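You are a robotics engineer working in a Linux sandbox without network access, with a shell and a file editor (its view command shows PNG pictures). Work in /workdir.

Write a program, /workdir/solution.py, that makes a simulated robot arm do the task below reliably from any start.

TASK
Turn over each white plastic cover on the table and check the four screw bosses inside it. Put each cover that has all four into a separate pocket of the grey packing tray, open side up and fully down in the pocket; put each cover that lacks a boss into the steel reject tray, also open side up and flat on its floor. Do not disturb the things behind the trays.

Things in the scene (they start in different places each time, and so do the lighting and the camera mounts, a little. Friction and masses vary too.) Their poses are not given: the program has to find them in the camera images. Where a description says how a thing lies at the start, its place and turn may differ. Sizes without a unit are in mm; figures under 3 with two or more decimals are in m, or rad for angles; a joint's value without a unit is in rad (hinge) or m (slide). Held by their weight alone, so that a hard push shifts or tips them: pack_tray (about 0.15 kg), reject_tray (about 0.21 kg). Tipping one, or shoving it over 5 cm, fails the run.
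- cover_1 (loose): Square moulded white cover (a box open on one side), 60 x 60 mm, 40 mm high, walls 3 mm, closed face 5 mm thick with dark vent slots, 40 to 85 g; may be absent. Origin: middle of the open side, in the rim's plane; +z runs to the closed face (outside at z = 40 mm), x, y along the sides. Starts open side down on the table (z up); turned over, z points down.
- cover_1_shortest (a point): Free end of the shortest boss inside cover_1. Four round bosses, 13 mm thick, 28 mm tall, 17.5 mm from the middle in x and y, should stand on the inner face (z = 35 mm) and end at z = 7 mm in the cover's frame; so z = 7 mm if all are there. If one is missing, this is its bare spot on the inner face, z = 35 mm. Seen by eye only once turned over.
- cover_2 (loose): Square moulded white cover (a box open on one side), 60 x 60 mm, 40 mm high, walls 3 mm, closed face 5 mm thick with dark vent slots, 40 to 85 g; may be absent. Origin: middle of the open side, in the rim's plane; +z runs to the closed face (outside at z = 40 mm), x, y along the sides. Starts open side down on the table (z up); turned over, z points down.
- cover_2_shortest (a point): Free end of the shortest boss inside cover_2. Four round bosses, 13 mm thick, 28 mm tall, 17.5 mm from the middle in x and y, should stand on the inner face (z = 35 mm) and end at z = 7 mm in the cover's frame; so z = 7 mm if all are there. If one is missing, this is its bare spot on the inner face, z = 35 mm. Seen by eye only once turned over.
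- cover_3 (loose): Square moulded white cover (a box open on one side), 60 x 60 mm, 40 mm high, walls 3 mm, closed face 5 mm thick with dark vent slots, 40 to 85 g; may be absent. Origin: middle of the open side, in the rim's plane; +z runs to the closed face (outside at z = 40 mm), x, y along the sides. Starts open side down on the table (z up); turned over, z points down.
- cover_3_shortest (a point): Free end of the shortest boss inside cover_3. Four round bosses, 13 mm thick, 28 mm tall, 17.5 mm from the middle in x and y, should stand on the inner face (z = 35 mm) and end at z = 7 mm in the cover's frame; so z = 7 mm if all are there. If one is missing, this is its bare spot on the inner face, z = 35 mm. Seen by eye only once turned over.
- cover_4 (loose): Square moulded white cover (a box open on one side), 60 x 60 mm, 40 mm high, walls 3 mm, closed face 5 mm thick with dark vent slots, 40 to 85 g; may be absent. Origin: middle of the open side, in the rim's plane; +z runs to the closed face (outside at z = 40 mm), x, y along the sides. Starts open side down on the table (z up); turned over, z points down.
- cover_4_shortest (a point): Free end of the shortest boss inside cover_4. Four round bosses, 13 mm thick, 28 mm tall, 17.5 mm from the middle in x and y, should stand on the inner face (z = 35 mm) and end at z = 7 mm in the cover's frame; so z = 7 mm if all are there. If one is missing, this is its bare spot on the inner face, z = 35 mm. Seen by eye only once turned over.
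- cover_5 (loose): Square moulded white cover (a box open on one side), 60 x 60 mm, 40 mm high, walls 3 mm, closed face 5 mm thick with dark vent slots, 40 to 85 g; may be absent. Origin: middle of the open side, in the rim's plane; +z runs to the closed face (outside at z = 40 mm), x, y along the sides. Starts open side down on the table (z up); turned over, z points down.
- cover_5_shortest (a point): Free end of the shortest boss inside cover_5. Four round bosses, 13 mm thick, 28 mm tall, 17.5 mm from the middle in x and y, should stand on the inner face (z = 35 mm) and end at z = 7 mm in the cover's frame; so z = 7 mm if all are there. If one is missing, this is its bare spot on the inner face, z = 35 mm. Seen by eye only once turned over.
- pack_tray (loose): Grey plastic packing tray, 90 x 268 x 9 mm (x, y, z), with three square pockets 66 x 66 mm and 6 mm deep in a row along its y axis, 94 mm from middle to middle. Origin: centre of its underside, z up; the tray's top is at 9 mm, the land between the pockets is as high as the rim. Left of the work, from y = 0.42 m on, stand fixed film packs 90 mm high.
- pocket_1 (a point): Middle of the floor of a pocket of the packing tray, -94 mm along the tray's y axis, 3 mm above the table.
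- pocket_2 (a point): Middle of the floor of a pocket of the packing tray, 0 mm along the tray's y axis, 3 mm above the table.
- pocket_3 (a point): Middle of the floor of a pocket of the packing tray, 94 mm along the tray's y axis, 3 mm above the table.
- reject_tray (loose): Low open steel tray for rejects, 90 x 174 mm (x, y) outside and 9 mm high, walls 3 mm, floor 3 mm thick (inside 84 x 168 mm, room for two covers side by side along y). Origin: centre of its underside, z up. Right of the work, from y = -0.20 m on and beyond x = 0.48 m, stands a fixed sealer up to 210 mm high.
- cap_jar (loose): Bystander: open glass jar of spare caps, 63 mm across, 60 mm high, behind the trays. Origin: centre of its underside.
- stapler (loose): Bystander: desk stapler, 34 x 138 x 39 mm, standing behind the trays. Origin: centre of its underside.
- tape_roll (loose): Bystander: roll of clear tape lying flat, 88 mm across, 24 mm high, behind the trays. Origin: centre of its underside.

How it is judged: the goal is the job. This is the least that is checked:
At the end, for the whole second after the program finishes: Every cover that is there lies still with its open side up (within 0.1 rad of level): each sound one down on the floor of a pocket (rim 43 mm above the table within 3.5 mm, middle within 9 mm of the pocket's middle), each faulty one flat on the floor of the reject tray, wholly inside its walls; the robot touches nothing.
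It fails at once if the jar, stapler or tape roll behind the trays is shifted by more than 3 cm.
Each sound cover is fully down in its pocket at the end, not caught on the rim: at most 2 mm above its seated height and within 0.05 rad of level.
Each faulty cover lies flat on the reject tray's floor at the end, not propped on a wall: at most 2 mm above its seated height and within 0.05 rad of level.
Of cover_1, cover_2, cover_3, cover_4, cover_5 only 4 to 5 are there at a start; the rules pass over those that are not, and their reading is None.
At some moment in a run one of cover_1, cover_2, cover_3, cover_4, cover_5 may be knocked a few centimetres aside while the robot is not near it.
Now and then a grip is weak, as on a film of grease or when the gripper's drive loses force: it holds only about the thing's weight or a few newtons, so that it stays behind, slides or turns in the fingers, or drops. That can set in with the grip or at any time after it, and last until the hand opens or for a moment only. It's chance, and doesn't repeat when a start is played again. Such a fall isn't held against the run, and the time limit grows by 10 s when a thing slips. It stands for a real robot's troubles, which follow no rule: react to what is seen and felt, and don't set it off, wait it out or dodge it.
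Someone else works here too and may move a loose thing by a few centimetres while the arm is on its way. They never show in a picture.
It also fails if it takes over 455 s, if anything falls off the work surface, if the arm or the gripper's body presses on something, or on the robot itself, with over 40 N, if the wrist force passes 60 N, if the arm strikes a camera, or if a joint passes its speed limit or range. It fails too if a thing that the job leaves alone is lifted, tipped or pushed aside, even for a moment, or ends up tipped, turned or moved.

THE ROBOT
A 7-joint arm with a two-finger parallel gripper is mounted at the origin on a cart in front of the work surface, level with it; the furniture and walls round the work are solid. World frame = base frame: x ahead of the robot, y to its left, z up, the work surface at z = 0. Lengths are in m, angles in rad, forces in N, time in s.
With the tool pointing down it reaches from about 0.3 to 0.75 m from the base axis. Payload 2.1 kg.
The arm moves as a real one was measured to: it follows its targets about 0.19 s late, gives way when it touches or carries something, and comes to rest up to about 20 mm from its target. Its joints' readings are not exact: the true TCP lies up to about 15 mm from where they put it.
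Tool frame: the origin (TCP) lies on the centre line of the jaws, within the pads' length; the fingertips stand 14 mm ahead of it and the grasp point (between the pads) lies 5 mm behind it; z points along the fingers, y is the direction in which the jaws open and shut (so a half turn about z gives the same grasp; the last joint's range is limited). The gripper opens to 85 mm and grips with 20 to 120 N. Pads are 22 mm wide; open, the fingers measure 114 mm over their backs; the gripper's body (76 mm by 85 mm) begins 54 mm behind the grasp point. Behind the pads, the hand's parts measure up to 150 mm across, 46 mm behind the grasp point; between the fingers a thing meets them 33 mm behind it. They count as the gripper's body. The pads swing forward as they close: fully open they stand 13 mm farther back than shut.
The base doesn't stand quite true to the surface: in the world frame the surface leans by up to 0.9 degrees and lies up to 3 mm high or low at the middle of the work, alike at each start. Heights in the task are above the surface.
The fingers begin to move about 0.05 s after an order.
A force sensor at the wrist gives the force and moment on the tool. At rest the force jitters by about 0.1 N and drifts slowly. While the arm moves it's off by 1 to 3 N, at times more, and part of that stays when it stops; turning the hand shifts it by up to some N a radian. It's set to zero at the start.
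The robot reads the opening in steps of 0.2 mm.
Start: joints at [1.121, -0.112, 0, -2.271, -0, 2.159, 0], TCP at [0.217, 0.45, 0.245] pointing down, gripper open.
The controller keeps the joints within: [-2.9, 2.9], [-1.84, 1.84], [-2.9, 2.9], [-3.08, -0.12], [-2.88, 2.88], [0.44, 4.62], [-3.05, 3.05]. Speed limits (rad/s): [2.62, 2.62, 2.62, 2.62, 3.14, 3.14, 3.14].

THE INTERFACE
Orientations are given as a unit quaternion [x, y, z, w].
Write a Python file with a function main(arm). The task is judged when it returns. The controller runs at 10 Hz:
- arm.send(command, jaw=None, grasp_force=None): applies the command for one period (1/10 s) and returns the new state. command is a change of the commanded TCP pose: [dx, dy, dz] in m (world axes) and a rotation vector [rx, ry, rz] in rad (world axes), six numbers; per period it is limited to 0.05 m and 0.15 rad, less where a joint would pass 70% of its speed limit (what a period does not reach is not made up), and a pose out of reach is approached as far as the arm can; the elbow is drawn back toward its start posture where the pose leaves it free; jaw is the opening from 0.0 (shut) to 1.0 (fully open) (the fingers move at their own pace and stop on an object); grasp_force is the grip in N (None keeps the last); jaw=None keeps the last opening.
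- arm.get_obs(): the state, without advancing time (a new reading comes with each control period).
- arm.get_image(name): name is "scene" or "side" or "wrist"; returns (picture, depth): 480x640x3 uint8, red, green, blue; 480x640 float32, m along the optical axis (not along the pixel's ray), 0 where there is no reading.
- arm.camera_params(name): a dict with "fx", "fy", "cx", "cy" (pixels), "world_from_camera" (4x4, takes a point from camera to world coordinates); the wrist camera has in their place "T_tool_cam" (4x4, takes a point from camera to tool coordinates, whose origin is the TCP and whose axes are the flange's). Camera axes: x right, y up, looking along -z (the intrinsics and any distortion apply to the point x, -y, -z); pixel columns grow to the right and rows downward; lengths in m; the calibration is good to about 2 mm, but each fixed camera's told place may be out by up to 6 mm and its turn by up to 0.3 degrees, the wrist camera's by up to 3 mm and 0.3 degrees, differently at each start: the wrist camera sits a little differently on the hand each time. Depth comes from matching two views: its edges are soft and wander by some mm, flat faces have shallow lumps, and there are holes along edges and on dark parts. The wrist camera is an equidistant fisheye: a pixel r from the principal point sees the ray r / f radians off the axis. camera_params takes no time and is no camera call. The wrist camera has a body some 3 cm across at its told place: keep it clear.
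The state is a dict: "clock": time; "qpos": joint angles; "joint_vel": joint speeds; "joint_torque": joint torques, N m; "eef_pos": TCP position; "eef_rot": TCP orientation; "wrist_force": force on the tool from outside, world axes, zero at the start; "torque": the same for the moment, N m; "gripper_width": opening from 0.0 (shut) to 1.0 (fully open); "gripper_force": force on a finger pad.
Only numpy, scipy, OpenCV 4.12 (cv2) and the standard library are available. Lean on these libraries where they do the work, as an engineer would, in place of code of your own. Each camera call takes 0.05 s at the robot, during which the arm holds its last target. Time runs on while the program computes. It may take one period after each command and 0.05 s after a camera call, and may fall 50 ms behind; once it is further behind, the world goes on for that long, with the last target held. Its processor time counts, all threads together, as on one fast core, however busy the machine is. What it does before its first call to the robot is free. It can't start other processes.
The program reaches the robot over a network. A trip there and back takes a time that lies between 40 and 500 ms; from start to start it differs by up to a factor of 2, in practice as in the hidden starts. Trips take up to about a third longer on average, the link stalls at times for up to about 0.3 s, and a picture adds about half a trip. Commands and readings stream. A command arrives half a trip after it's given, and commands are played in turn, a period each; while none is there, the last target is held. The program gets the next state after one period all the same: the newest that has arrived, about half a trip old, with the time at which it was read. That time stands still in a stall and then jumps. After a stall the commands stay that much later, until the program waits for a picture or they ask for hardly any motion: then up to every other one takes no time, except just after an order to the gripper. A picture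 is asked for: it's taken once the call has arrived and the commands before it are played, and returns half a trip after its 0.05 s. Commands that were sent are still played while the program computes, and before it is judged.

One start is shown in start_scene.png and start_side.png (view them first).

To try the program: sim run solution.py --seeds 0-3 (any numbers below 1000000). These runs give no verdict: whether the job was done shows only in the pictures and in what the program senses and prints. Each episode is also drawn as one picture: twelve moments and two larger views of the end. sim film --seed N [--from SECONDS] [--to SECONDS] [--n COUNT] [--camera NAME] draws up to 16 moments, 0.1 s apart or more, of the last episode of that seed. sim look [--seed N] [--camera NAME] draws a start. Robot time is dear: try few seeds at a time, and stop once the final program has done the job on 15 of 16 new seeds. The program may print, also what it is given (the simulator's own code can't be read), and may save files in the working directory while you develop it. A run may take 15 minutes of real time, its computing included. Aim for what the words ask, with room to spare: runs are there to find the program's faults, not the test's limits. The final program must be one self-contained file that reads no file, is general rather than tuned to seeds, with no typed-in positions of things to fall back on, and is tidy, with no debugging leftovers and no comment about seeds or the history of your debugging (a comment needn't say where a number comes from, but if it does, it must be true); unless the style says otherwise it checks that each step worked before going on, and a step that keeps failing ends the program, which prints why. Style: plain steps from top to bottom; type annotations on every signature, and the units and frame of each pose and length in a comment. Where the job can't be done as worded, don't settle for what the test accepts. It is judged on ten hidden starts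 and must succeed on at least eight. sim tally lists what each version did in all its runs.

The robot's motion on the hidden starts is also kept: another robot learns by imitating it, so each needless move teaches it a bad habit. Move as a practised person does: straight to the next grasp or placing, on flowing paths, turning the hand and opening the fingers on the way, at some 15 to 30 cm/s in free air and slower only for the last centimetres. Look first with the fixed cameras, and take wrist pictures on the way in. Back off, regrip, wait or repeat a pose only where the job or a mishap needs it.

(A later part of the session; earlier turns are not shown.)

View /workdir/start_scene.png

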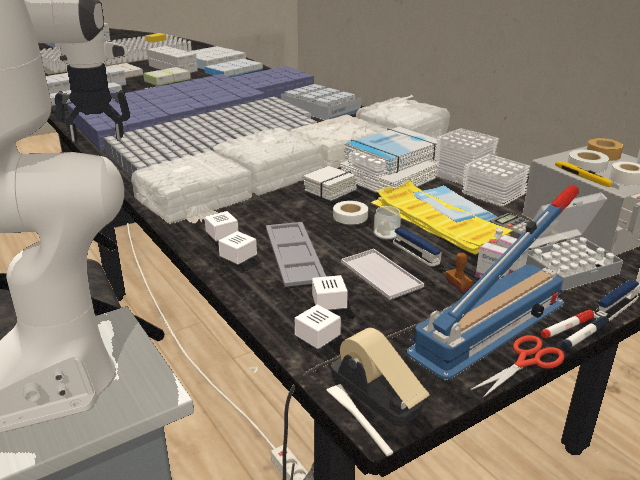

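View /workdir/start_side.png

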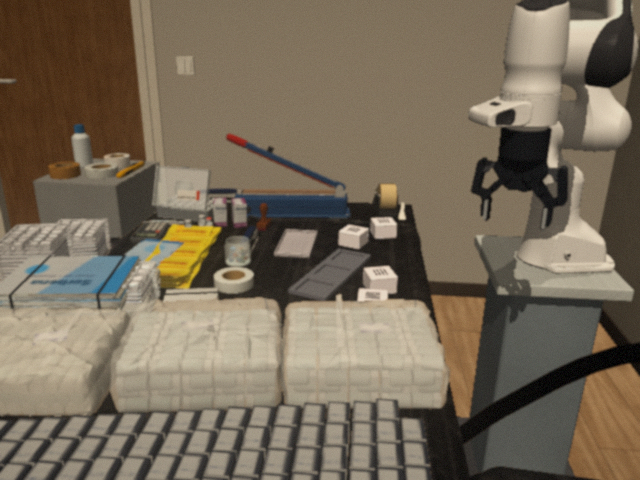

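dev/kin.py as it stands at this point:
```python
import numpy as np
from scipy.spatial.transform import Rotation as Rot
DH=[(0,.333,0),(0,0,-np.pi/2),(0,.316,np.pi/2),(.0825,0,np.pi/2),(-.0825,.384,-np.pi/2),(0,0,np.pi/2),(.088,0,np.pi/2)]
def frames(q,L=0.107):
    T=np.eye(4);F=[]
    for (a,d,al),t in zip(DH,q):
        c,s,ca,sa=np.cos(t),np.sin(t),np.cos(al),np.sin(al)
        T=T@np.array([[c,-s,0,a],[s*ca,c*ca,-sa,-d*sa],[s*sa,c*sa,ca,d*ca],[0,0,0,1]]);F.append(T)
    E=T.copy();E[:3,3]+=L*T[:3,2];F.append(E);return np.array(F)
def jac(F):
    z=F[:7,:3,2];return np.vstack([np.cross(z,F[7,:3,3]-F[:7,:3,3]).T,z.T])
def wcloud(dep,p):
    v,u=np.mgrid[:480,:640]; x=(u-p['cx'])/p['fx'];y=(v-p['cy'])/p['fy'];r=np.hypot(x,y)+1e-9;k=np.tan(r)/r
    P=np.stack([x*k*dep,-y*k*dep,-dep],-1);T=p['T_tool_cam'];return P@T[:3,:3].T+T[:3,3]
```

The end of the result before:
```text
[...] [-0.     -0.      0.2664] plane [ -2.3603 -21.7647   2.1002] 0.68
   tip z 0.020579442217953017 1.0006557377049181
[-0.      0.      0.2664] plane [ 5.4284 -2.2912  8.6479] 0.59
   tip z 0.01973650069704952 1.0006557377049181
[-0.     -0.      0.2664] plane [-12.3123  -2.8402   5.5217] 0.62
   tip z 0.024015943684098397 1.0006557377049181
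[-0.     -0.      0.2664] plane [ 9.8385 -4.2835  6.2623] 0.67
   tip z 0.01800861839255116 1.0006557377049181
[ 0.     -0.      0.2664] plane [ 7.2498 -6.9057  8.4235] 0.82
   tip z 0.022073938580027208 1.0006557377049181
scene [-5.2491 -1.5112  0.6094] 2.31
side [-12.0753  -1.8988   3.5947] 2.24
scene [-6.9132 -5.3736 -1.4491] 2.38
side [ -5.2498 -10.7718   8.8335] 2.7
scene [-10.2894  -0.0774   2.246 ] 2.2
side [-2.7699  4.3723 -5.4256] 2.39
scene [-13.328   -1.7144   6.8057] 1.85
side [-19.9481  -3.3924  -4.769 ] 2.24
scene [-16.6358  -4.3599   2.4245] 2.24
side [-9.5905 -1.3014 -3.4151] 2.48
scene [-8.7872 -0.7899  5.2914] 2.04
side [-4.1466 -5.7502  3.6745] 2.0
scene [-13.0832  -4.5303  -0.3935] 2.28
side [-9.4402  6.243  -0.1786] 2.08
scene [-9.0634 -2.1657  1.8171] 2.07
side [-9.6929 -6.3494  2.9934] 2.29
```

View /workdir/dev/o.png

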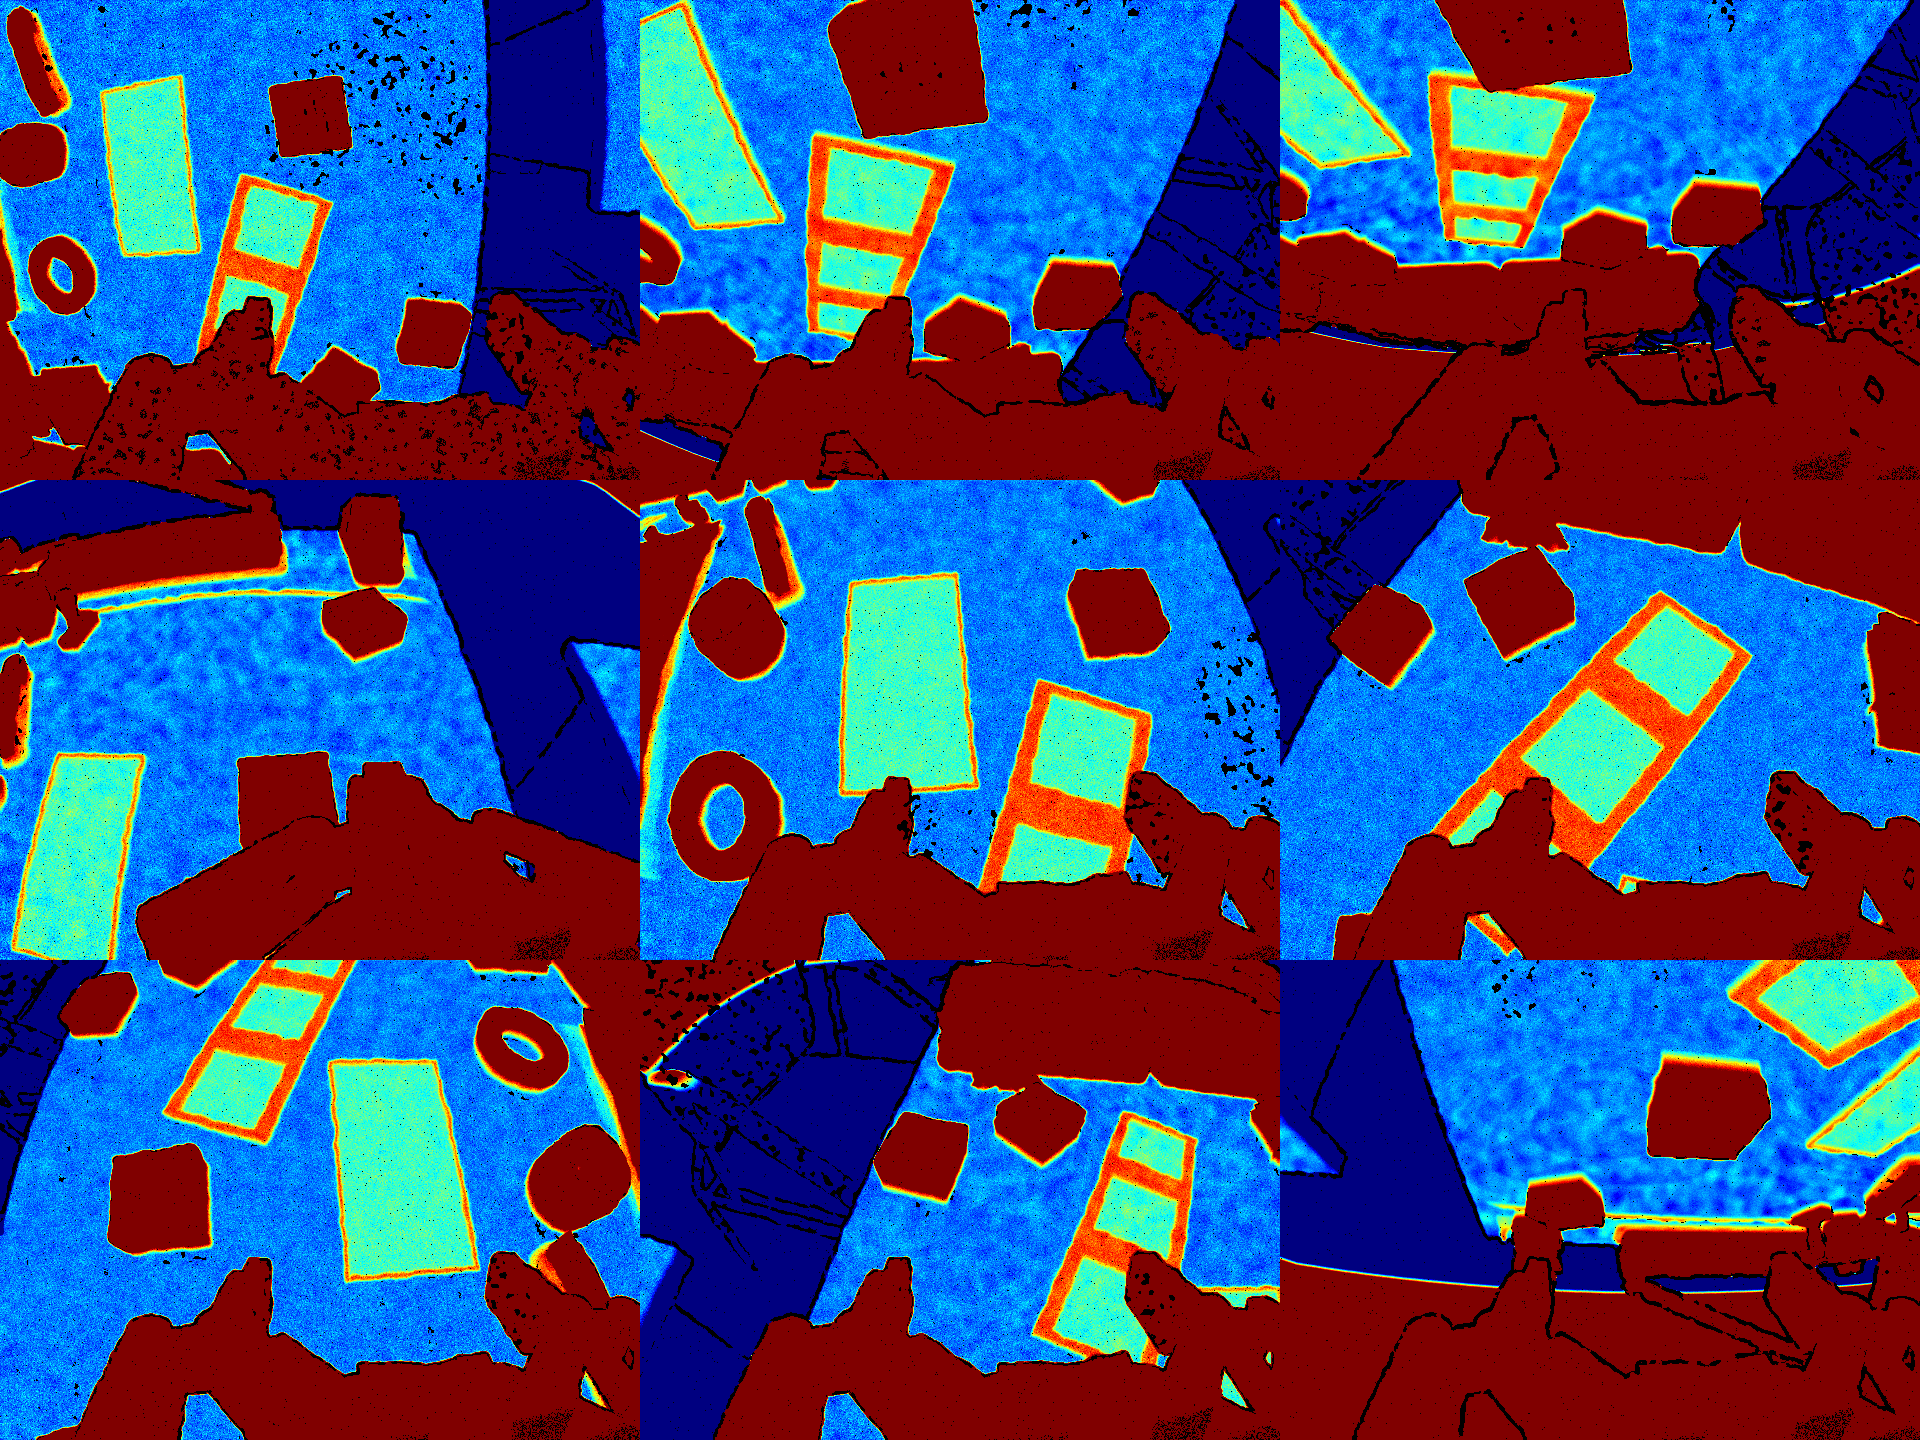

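```bash
cd /workdir; cat > dev/v3.py <<'E'
import sys; sys.path.insert(0,'dev')
from kin import *
import pickle,glob,cv2
np.set_printoptions(precision=3,suppress=True,linewidth=170)
log,pics,sc,wp=pickle.load(open(sorted(glob.glob('dev/e1_*.pkl'))[0],'rb'))
q0=np.array([1.121,-0.112,0,-2.271,0,2.159,0]);L=0.2664
print(frames(q0,L)[7])
def err(F,t):
    R=Rot.from_euler('ZYX',[t[3],t[4],np.pi]).as_matrix()
    return np.r_[t[:3]-F[7,:3,3],Rot.from_matrix(R@F[7,:3,:3].T).as_rotvec()]
for (im,o,t) in pics[:10]:
    F=frames(o['qpos'],L);J=jac(F);n=np.linalg.svd(J)[2][-1];n*=np.sign(n[0])
    print(n, round(n@(q0-o['qpos']),3), np.linalg.pinv(J)@err(F,t)*1000)
ix=[i for i in range(len(log)-1) if (log[i][0]==pics[0][2]).all()]
for k in (0.0,0.02,0.05,0.1,0.2,0.5):
    q=q0.copy();Q=[]
    for t,o in log:
        F=frames(q,L);J=jac(F);q=q+k*(np.eye(7)-np.linalg.pinv(J)@J)@(q0-q)
        for it in range(3):
            F=frames(q,L);J=jac(F);q=q+np.linalg.pinv(J)@err(F,t)
        Q.append(q)
    print(k)
    for (im,o,t) in pics[:10]:
        i=[i for i in range(len(log)-150) if (log[i][0]==t).all()]
        if i: print('  ',(Q[i[-1]]-o['qpos'])*1000)
E
python3 dev/v3.py
```

```text
[[ 0.435  0.901  0.     0.217]
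 [ 0.901 -0.435 -0.     0.45 ]
 [-0.     0.    -1.     0.245]
 [ 0.     0.     0.     1.   ]]
[ 0.707 -0.03  -0.688  0.002 -0.128 -0.006  0.097] 0.288 [  0.636   7.11   -5.564  20.465  11.521 -10.633 -27.593]
[ 0.707  0.004 -0.707  0.002  0.013 -0.009 -0.008] 0.315 [ -5.871  -8.673  -4.947   5.606  16.078 -24.693 -30.206]
[ 0.697  0.019 -0.706  0.009  0.073 -0.087 -0.038] 0.457 [ -6.989   1.018  -2.329  10.947   6.638 -21.699 -19.681]
[ 0.661 -0.001 -0.7   -0.024  0.185  0.142 -0.131] 0.434 [  3.234   4.906  -0.698  15.976   5.73  -19.579   4.035]
[ 0.538  0.036 -0.688 -0.031  0.41   0.134 -0.223] 0.217 [ -5.527   6.651   3.508  20.248   2.188  -0.414 -22.116]
[ 0.574 -0.031 -0.674  0.035  0.38  -0.165 -0.204] 0.645 [  4.551 -31.665  -5.363 -25.165  -2.755   5.471  21.452]
[ 0.595 -0.028 -0.678  0.033  0.35  -0.158 -0.195] 0.885 [ -1.604 -26.545   1.021 -23.187   4.486   7.76   -6.874]
[ 0.682 -0.043 -0.699  0.019  0.144 -0.129 -0.09 ] 1.133 [-10.611 -31.32    2.845 -18.086  19.791 -26.468 -21.913]
[ 0.676 -0.022 -0.702 -0.02   0.146  0.136 -0.096] 0.873 [  0.215   4.821  -0.066  20.301   9.967 -10.063  -2.302]
[ 0.672 -0.04  -0.713 -0.013  0.083 -0.028 -0.173] 0.772 [  2.552 -20.677  -5.542  11.263 -26.833  27.098  19.454]
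0.0
   [ 241.438   -7.748 -239.235   21.3    -33.482  -13.286    6.722]
   [ 559.447   -3.518 -570.759    6.841   23.268  -30.511  -34.539]
   [ 703.048   89.045 -728.773   22.716  106.886 -153.208  -67.557]
   [ 506.886   59.097 -535.388   -3.565  169.73    88.569 -115.762]
   [ 244.028   51.814 -320.674    8.046  211.787   51.203 -138.591]
   [  134.349  1439.856    98.847  2578.524  -177.75  -1005.221   539.671]
   [  176.218  1529.179   186.423  2740.96   -251.224 -1071.236   520.75 ]
   [  520.929  2166.748   303.67   3743.256  -151.76  -1201.737   984.609]
   [ -316.468  1927.276  -882.228  3538.122   465.765 -1197.264  -829.473]
   [-2165.994  2798.702 -1473.059  4789.099  2986.924  -715.77  -2453.949]
0.02
   [ 236.799   -7.343 -234.751   21.282  -32.52   -13.216    5.991]
   [ 476.717   -4.771 -487.925    6.638   21.69   -29.337  -33.53 ]
   [ 525.505   47.869 -544.98    18.938   72.681 -106.093  -52.09 ]
   [ 279.463   19.771 -293.831    5.826   87.694   38.739  -55.166]
   [  89.24    16.91  -118.941   15.313   77.703   21.639  -63.205]
   [  336.811  1350.03    536.335  2583.089  -641.116 -1040.015   395.103]
   [  442.189  1366.983   741.71   2743.279  -869.108 -1088.069   308.927]
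   [  964.458  1662.482  1007.719  3760.681 -1203.11  -1307.114   488.719]
   [  476.186  2078.877   293.787  3501.577  -519.567  -831.914 -1137.014]
   [  156.51   3415.406   891.168  4790.512  2766.628  -724.595 -2674.715]
0.05
   [ 230.564   -6.807 -228.721   21.259  -31.234  -13.123    5.014]
   [ 389.97    -5.784 -401.088    6.46    20.307  -28.31   -32.644]
   [ 394.617   28.795 -410.813   16.699   53.18   -80.276  -42.823]
   [ 251.083   16.771 -263.739    6.915   78.665   32.746  -48.575]
   [  81.563   15.798 -109.013   15.717   71.456   19.954  -59.764]
   [ 3683.533  4081.752  4390.579 -9996.674  4807.427  5362.096 12723.588]
   [ 3730.072  4157.059  4443.005 -9838.494  4733.972  5333.408 12678.85 ]
   [ 4173.835  4540.181  4514.393 -8834.883  4372.788  5184.321 12765.379]
   [ 3278.881  3584.305  2933.029 -9055.021  6098.091  5279.554 11491.168]
   [  702.013   832.057  2732.484 -7986.478  8269.063  6650.031  8104.542]
0.1
   [ 222.898   -6.162 -221.306   21.231  -29.665  -13.011    3.821]
   [ 306.465   -6.544 -317.51     6.313   19.162  -27.463  -31.911]
   [ 317.285   20.465 -331.861   15.515   43.054  -67.172  -37.889]
   [ 263.33    18.02  -276.724    6.446   82.538   35.329  -51.4  ]
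   [  84.511   16.218 -112.824   15.562   73.851   20.604  -61.083]
   [ -75671.946  -69375.514   21045.132 -300429.622  156163.799  -37831.743   -5404.211]
   [-113427.192 -143996.688   94729.365 -640287.956 -544050.109 -129822.867 -562035.753]
   [  59205.467 -134632.357  -38826.81  -898206.294  -93422.547  -91335.159 -667494.423]
   [  227320.063  -181402.07     53281.713 -1414038.803   149299.114   -82610.888  -677369.074]
   [  105282.174  -155816.919   -36757.545 -1332684.437   171183.513     3251.285  -436341.886]
0.2
   [ 215.744   -5.571 -214.384   21.205  -28.211  -12.91     2.716]
   [ 243.244   -7.011 -254.24     6.214   18.387  -26.89   -31.414]
   [ 286.405   17.628 -300.383   15.064   39.226  -62.272  -36.003]
   [ 266.996   18.407 -280.611    6.306   83.704   36.103  -52.251]
   [  84.525   16.22  -112.844   15.561   73.863   20.607  -61.089]
   [  9748.812 -15087.595 -34051.041  15149.451 -32023.659  11526.417    405.871]
   [  9748.461 -15084.103 -34081.137  15310.942 -31976.414  11469.314    415.926]
   [ 10144.456 -15135.    -33970.505  16322.261 -31865.465  11284.667    856.829]
   [  8828.12  -14615.725 -36006.527  16097.47  -29917.668  11412.406   -342.521]
   [ 20793.673  -9505.443 -16145.249   4787.061 -28779.058   -702.983  16043.945]
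0.5
   [ 213.229   -5.367 -211.949   21.196  -27.703  -12.875    2.33 ]
   [ 224.522   -7.134 -235.503    6.186   18.169  -26.73   -31.275]
   [ 281.73    17.221 -295.619   14.996   38.656  -61.545  -35.722]
   [ 267.263   18.436 -280.895    6.295   83.789   36.159  -52.313]
   [  84.461   16.211 -112.761   15.564   73.811   20.593  -61.061]
   [ 17270.639 -50584.652 -18176.422 -59834.487 -24699.051  25572.856 -29354.071]
   [ 37051.851 -23477.743  -8730.515   8377.995  -9166.279  84969.363  -6097.323]
   [-173601.947 -126252.464  615297.651  212668.267  -62010.221 -122144.157 -316200.074]
   [-11017.916 -86290.838 -99185.266 252635.173 -68858.551 -34764.364 -55797.311]
   [  83522.311   35916.916  -34803.363  241801.037  -79613.099 -109532.866   -6838.405]
```

```bash
cd /workdir; cat > dev/v4.py <<'E'
import sys; sys.path.insert(0,'dev')
from kin import *
import pickle,glob,cv2
from scipy.optimize import least_squares
np.set_printoptions(precision=3,suppress=True,linewidth=170)
log,pics,sc,wp=pickle.load(open(sorted(glob.glob('dev/e1_*.pkl'))[0],'rb'))
q0=np.array([1.121,-0.112,0,-2.271,0,2.159,0]);L=0.2664
Rs=[Rot.from_euler('ZYX',[t[3],t[4],np.pi]).as_matrix() for t,o in log]
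def err(F,t,R): return np.r_[t[:3]-F[7,:3,3],cv2.Rodrigues(R@F[7,:3,:3].T)[0].ravel()]
idx=[]
for (im,o,t) in pics[:10]:
    idx.append([i for i in range(len(log)-130) if np.allclose(log[i][0],t)][-1])
print(idx)
def sim(k,n):
    q=q0.copy();Q=[]
    for (t,o),R in zip(log[:n],Rs):
        for it in range(2):
            F=frames(q,L);J=jac(F);P=J.T@np.linalg.inv(J@J.T+1e-4*np.eye(6))
            q=q+np.clip(P@err(F,t,R),-.2,.2)
            if it==0: q=q+(np.eye(7)-np.linalg.pinv(J)@J)@(k*(q0-q))
            q[3]=min(q[3],-0.5)
        Q.append(q)
    return np.array(Q)
qm=np.array([p[1]['qpos'] for p in pics[:10]])
for name,B in (('all',np.ones((1,7))),('q3',np.eye(7)[[2]]),('noq1',[[0,1,1,1,1,1,1]]),('noq17',[[0,1,1,1,1,1,0]]),('free',np.eye(7)[[0,2,4,6]])):
    B=np.array(B,float)
    r=least_squares(lambda x:(sim(x@B,idx[8]+1)[idx[:9]]-qm[:9])[:,2],np.full(len(B),0.01),diff_step=1e-2,max_nfev=15)
    print(name,r.x,r.fun)
Kq=np.diag([40,30,50,25,35,25,10.]);Kx=np.diag([750,750,750,15,15,15.])
Q=sim(r.x@B,idx[9]+1)
for i,(im,o,t) in zip(idx,pics):
    F=frames(o['qpos'],L);J=jac(F);dq=np.linalg.pinv(J)@err(F,t,Rs[i])
    print((Kq+J.T@Kx@J)@dq, np.sign(Q[i-12]-Q[i-15]))
E
python3 dev/v4.py
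```

```text
[31, 52, 69, 111, 132, 189, 212, 234, 276, 313]
all [0.032] [-0.232 -0.45  -0.479 -0.267 -0.108 -0.353 -0.505 -0.653 -0.42 ]
q3 [0.084] [ 0.056  0.074  0.017  0.092  0.17  -0.142 -0.197 -0.241  0.016]
noq1 [0.064] [-0.08  -0.098 -0.005  0.027  0.071 -0.064 -0.104 -0.123 -0.181]
noq17 [0.06] [ 0.003 -0.022 -0.023 -0.012 -0.021  0.054  0.042  0.003  0.014]
free [0.001 0.066 0.069 0.006] [ 0.008 -0.01  -0.01   0.014  0.013  0.023  0.023 -0.026 -0.004]
[-0.072 -1.851 -0.294  3.703  0.225  1.061 -0.507] [-1.  1. -1.  1.  1. -1. -1.]
[ 0.37  -3.476  0.362  3.087  1.195 -0.829 -0.569] [-1.  1. -1. -1.  1. -1. -1.]
[-0.57  -2.918 -0.289  3.38   1.254 -0.823 -0.489] [-1.  1. -1.  1.  1. -1. -1.]
[ 0.296 -1.312 -0.082  1.638 -0.132 -0.724  0.204] [ 1.  1. -1.  1. -1. -1.  1.]
[ 0.401 -2.054  0.422  3.26  -0.491  1.374 -0.438] [-1.  1. -1.  1.  1.  1. -1.]
[-0.578 -4.487 -0.508  0.863  0.167 -0.23   0.454] [-1. -1.  1. -1.  1.  1.  1.]
[-0.165 -3.883  0.397  0.883  0.415 -0.123 -0.17 ] [-1.  1. -1.  1.  1. -1. -1.]
[ 0.697 -3.764  2.029  0.611  1.491 -2.79  -0.488] [-1. -1.  1. -1.  1. -1. -1.]
[ 0.632 -1.793  0.531  3.008 -0.274  0.25   0.147] [ 1.  1. -1.  1. -1. -1.  1.]
[ 1.247 -4.594  0.97   4.789 -1.01  -0.762  0.273] [ 1.  1. -1.  1. -1.  1.  1.]
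```

```bash
cd /workdir; cat > dev/exp2.py <<'E'
import numpy as np, pickle, time
from scipy.spatial.transform import Rotation as Rot
def R(psi,th): return Rot.from_euler('ZYX',[psi,th,np.pi])
def main(arm):
    log=[]; rng=np.random.default_rng(0)
    cur=np.array([0.21724,0.44997,0.245,1.121,0.0])
    def send(n):
        nonlocal cur
        o=arm.send(np.r_[n[:3]-cur[:3],(R(*n[3:])*R(*cur[3:]).inv()).as_rotvec()]); cur=n
        log.append((n.copy(),o)); return o
    def go(t,n,hold):
        s=cur.copy()
        for i in range(1,n+1): send(s+(t-s)*(0.5-0.5*np.cos(np.pi*i/n)))
        for i in range(hold): send(t)
    for c in ([0.44,0.15,0.15,1.57,-0.6],[0.6,0.25,0.12,1.7,0.6],[0.6,0.0,0.12,-1.4,0.6]):
        c=np.array(c)
        if c[3]<0: go(np.array([0.52,0.1,0.15,0.15,0]),25,0)
        go(c,28,3)
        for k in range(7):
            go(c+rng.uniform(-1,1,5)*[.02,.02,.02,.06,.06],18,3)
    pickle.dump(log,open(f'/workdir/dev/e2.pkl','wb'))
E
sim run dev/exp2.py --seeds 1
cat > dev/v5.py <<'E'
import sys; sys.path.insert(0,'dev')
from kin import *
import pickle,cv2
from scipy.optimize import least_squares
np.set_printoptions(precision=3,suppress=True,linewidth=170)
log=pickle.load(open('dev/e2.pkl','rb'));L=0.2664
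t=np.array([o['clock'] for _,o in log]);C=np.array([c for c,_ in log]);Q=np.array([o['qpos'] for _,o in log]);V=np.array([o['joint_vel'] for _,o in log])
print(t[::40]-np.arange(len(t))[::40]*.1)
F=[frames(q,L) for q in Q];J=np.array([jac(f) for f in F]);P=np.array([f[7,:3,3] for f in F]);Rm=Rot.from_matrix([f[7,:3,:3] for f in F])
S=np.zeros((len(t),7))
for i in range(1,len(t)): S[i]=np.clip(S[i-1]+(Q[i]-Q[i-1])/0.0005,-1,1)
sp=np.linalg.norm(np.einsum('nij,nj->ni',J,V)[:,:3],axis=1)
m=(sp<0.03)&(abs(V).max(1)<0.12)&(t>4); slid=(abs(V)>0.003).sum(1)>=4
m&=slid;print(m.sum())
def res(x,full):
    tc=np.arange(len(t))*.1+x[0]
    c=np.array([np.interp(t,tc,C[:,k]) for k in range(5)]).T
    e=np.c_[c[:,:3]-P,(Rot.from_euler('ZYX',np.c_[c[:,3:],np.full(len(t),np.pi)])*Rm.inv()).as_rotvec()]
    Kq=np.diag([40,30,50,25,35,25,10.]);Kx=np.diag([x[9]*750]*3+[x[10]*15]*3)
    K=Kq+J.transpose(0,2,1)@Kx@J
    tau=S*x[1:8]+J[:,2,:]*x[8]
    if full: tau=tau+x[11:18]
    pe=(J@np.linalg.solve(K,tau[...,None]))[...,0]
    return ((e-pe)*[1,1,1,.15,.15,.15])[m]*1000,(e*[1,1,1,.15,.15,.15])[m]*1000
for full in (0,1):
  r=least_squares(lambda x:res(x,full)[0].ravel(),np.r_[0.35,.5,1.3,.5,1.3,.8,.8,.5,5,1,1,np.zeros(7)],loss='soft_l1')
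  print(r.x);a,b=res(r.x,full);print(a.std(0),a.mean(0),b.std(0),b.mean(0))
E
python3 dev/v5.py
```

```text
seed 1: ran (57.39 s)
  peaks (forces smoothed over 0.04 s; joint_speed as a share of its limit): {'wrist_N': 0.64, 'joint_speed': 0.44}; upsets: ['cover_3 knocked at 44.1 s']
seed 1 drawn, picture: /workdir/pics/film_11_1.png
1 run
[ 0.    -0.033 -0.025 -0.008 -0.017 -0.025 -0.075 -0.042 -0.042 -0.017 -0.017 -0.008 -0.008  0.   ]
193
[ 0.609  1.047  1.366 -0.348  0.608  0.708  0.62   0.535  4.902  0.826  2.465  0.     0.     0.     0.     0.     0.     0.   ]
[2.788 1.899 1.864 0.938 1.416 1.268] [-1.487 -0.509  0.482  0.129 -0.152 -0.695] [4.724 1.895 2.972 1.515 1.801 1.89 ] [-0.139 -1.278  6.856  0.049  0.024 -0.667]
[ 0.585  0.359  0.73   0.274  0.702  0.454  0.421  0.267  0.587  0.3    0.668 -0.502 -0.931  0.234  0.106 -0.075 -0.249  0.14 ]
[3.06  1.446 1.715 0.855 1.471 1.111] [-0.381 -0.02   0.254  0.047 -0.362  0.03 ] [4.82  1.871 3.049 1.555 1.805 1.939] [-0.145 -1.291  6.895  0.044  0.021 -0.666]
```

```bash
cd /workdir; python3 -c "import matplotlib; print(1)"; cat > dev/v6.py <<'E'
import sys; sys.path.insert(0,'dev')
from kin import *
import pickle,cv2
np.set_printoptions(precision=3,suppress=True,linewidth=170)
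log=pickle.load(open('dev/e2.pkl','rb'));L=0.2664
t=np.array([o['clock'] for _,o in log]);C=np.array([c for c,_ in log]);Q=np.array([o['qpos'] for _,o in log])
q0=np.array([1.121,-0.112,0,-2.271,0,2.159,0]);k=0.06*np.array([0,1,1,1,1,1,0])
q=q0.copy();T=[]
for c in C:
    R=Rot.from_euler('ZYX',[c[3],c[4],np.pi]).as_matrix()
    for it in range(4):
        F=frames(q,L);J=jac(F);P=np.linalg.pinv(J)
        q=q+P@np.r_[c[:3]-F[7,:3,3],cv2.Rodrigues(R@F[7,:3,:3].T)[0].ravel()]
        if it==0:q=q+(np.eye(7)-P@J)@(k*(q0-q))
    T.append(q)
T=np.array(T)
E=np.array([o['eef_pos'] for _,o in log])
img=np.full((1500,1800,3),255,'u1')
for col,(a,b) in enumerate(((35,178),(213,352),(415,len(t)))):
  for j in range(10):
    A,B=(T[a:b,j],Q[a:b,j]) if j<7 else (C[a:b,j-7]*2.5,E[a:b,j-7]*2.5)
    for y,c in((A,(0,0,255)),(B,(255,0,0))):
        cv2.polylines(img,[np.c_[col*600+np.arange(b-a)*4,75+150*j-(y-A.mean())*800].astype('i4')],0,c,1)
cv2.imwrite('dev/o.png',img)
E
python3 dev/v6.py
```

View /workdir/dev/o.png

```text
Traceback (most recent call last):
  File "<string>", line 1, in <module>
    import matplotlib; print(1)
    ^^^^^^^^^^^^^^^^^
ModuleNotFoundError: No module named 'matplotlib'
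```

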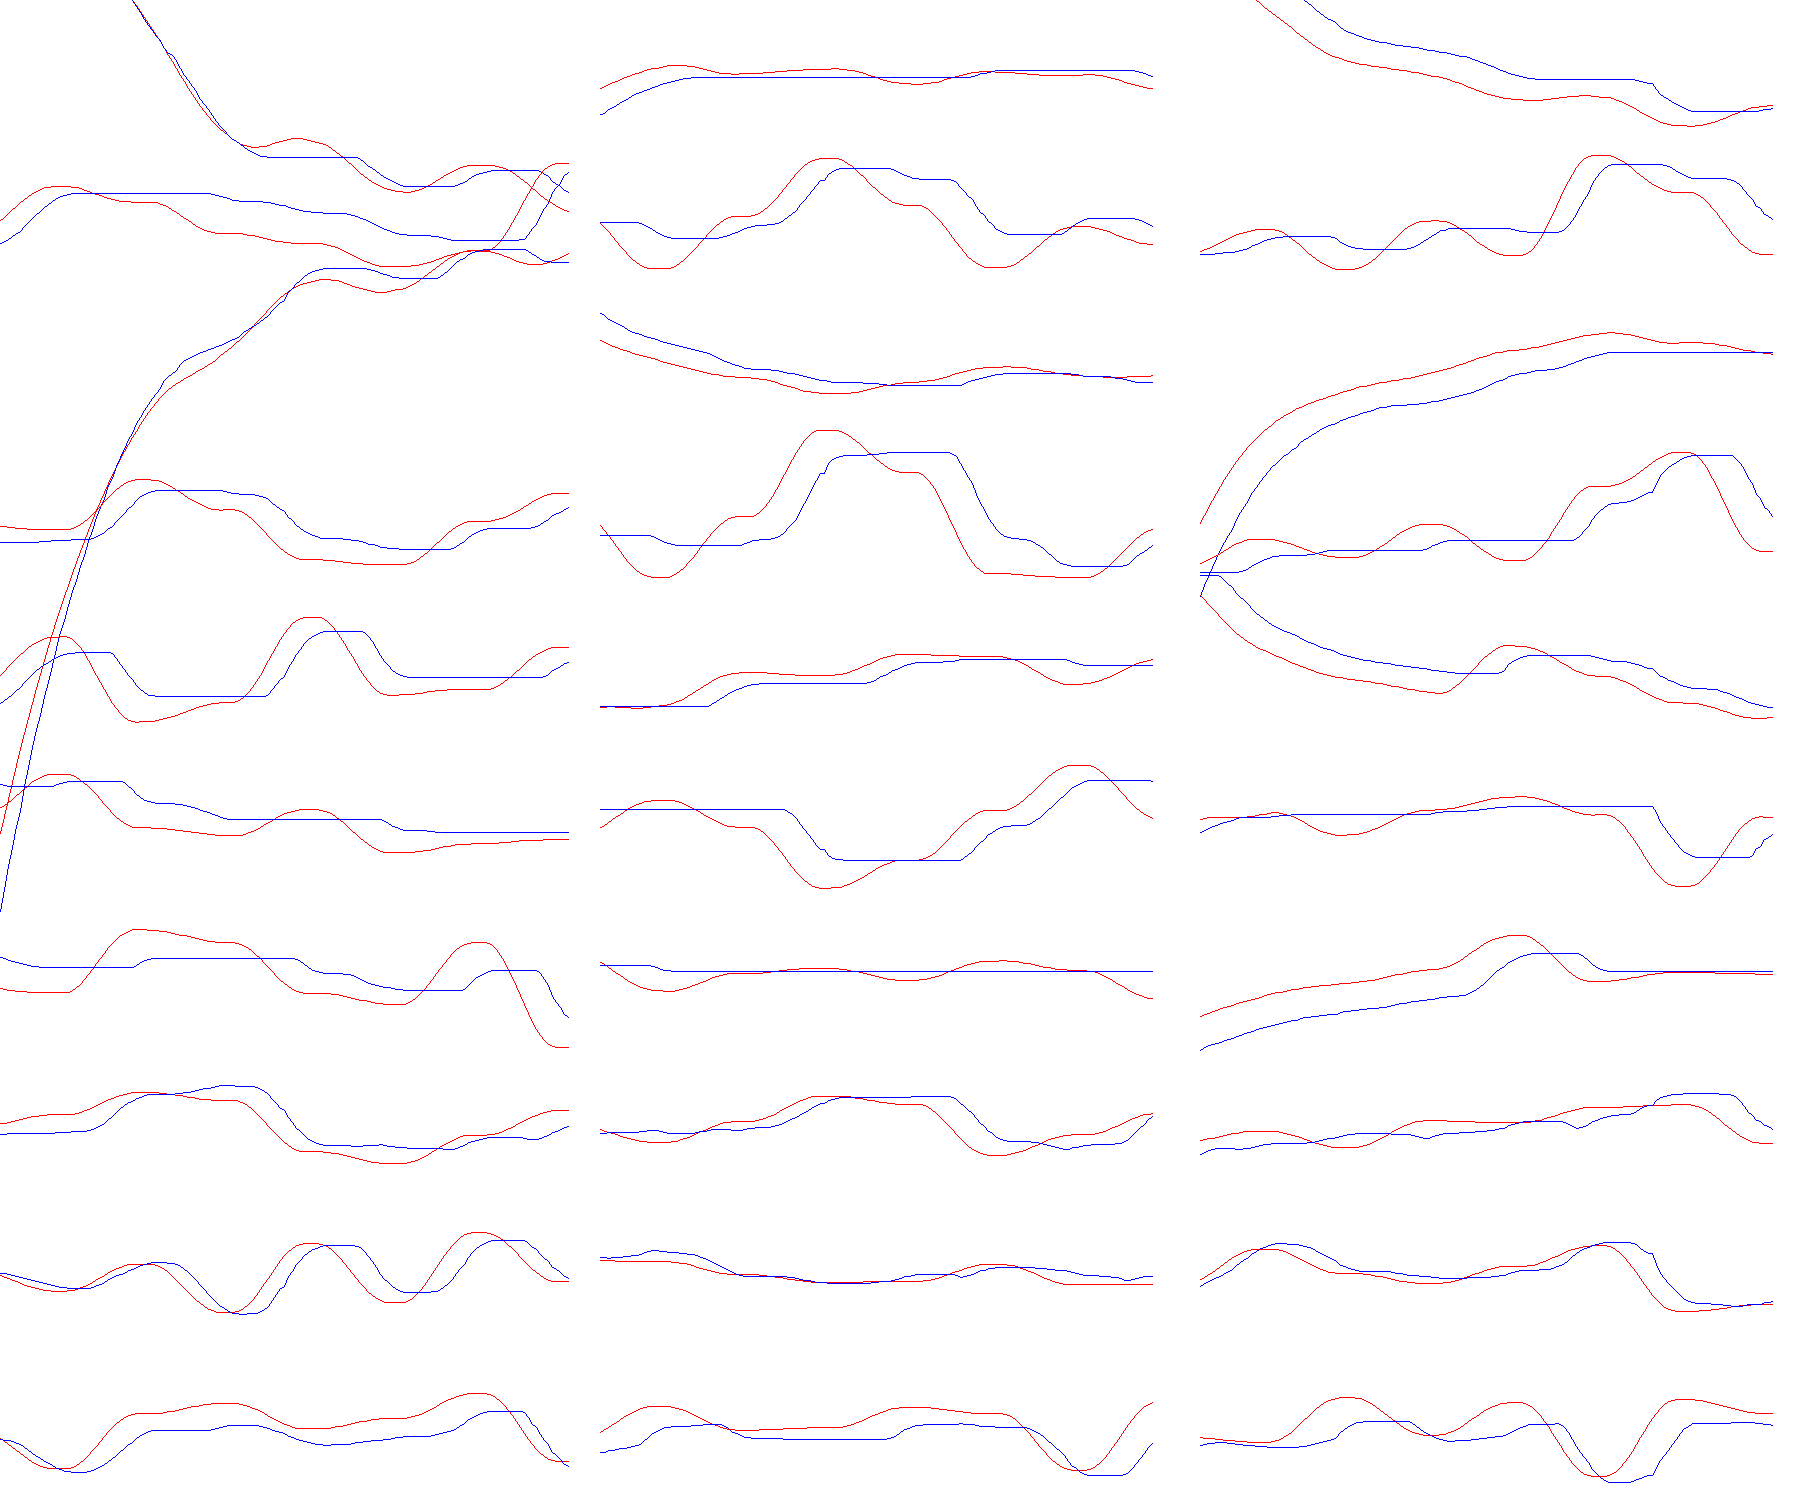

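```bash
cd /workdir; cat > dev/v7.py <<'E'
exec(open('dev/v6.py').read().split("img=")[0])
from scipy.optimize import least_squares
Js=np.array([jac(frames(q,L)) for q in T]);N=len(T)
def sim(x):
    f=x[:7];Kq=np.diag([40,30,50,25,35,25,10.]);Kx=np.diag([x[7]*750]*3+[x[8]*15]*3)
    Ks=Kq+Js.transpose(0,2,1)@Kx@Js;q=T[0].copy();out=[]
    for i in range(N):
        K=Ks[i];A=K*(1+x[10]/0.1);b=K@(T[i]-q)-Js[i,2]*x[9]+x[12:19];d=np.zeros(7)
        for it in range(12):
            for j in range(7):
                r=b[j]-A[j]@d+A[j,j]*d[j];d[j]=(r-f[j] if r>f[j] else r+f[j] if r<-f[j] else 0)/A[j,j]
        q=q+d;out.append(q)
    out=np.array(out);return np.array([np.interp(t,np.arange(N)*.1+x[11],out[:,j]) for j in range(7)]).T
m=np.zeros(N,bool);m[40:178]=m[218:352]=m[420:]=True
def res(x):
    e=np.einsum('nij,nj->ni',Js,sim(x)-Q)[m]*[1,1,1,.15,.15,.15]*1000;return e
for n in (12,19):
  x0=np.r_[.5,1.3,.5,1.3,.8,.8,.4,.8,1,5,.15,.4,np.zeros(7)]
  r=least_squares(lambda x:res(np.r_[x,x0[n:]]).ravel(),x0[:n],diff_step=None,loss='soft_l1',max_nfev=20)
  x=np.r_[r.x,x0[n:]];print(x,res(x).std(0),res(x).mean(0))
E
time python3 dev/v7.py
```

```text
[ 1.435  1.15   0.929  0.888  0.935  0.963  0.568  0.606  1.036  3.711 -0.05   0.54   0.     0.     0.     0.     0.     0.     0.   ] [1.72  1.319 0.958 0.404 0.614 0.529] [-1.354 -0.795  0.297 -0.006  0.221  0.253]
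[ 1.036  0.93   0.773  0.936  0.739  0.744  0.4    0.334  0.446  2.148 -0.048  0.517  0.56   0.096 -0.655  0.391  0.288  0.247 -0.028] [1.423 1.297 0.874 0.255 0.569 0.492] [ 0.008 -0.094  0.117 -0.034 -0.033 -0.065]
/workdir/dev/v7.py:8: RuntimeWarning: overflow encountered in matmul
  K=Ks[i];A=K*(1+x[10]/0.1);b=K@(T[i]-q)-Js[i,2]*x[9]+x[12:19];d=np.zeros(7)
/workdir/dev/v7.py:11: RuntimeWarning: invalid value encountered in scalar subtract
  r=b[j]-A[j]@d+A[j,j]*d[j];d[j]=(r-f[j] if r>f[j] else r+f[j] if r<-f[j] else 0)/A[j,j]
/workdir/dev/v7.py:11: RuntimeWarning: invalid value encountered in matmul
  r=b[j]-A[j]@d+A[j,j]*d[j];d[j]=(r-f[j] if r>f[j] else r+f[j] if r<-f[j] else 0)/A[j,j]
/workdir/dev/v7.py:8: RuntimeWarning: invalid value encountered in matmul
  K=Ks[i];A=K*(1+x[10]/0.1);b=K@(T[i]-q)-Js[i,2]*x[9]+x[12:19];d=np.zeros(7)

real	0m51.927s
user	0m57.592s
sys	0m0.120s
```

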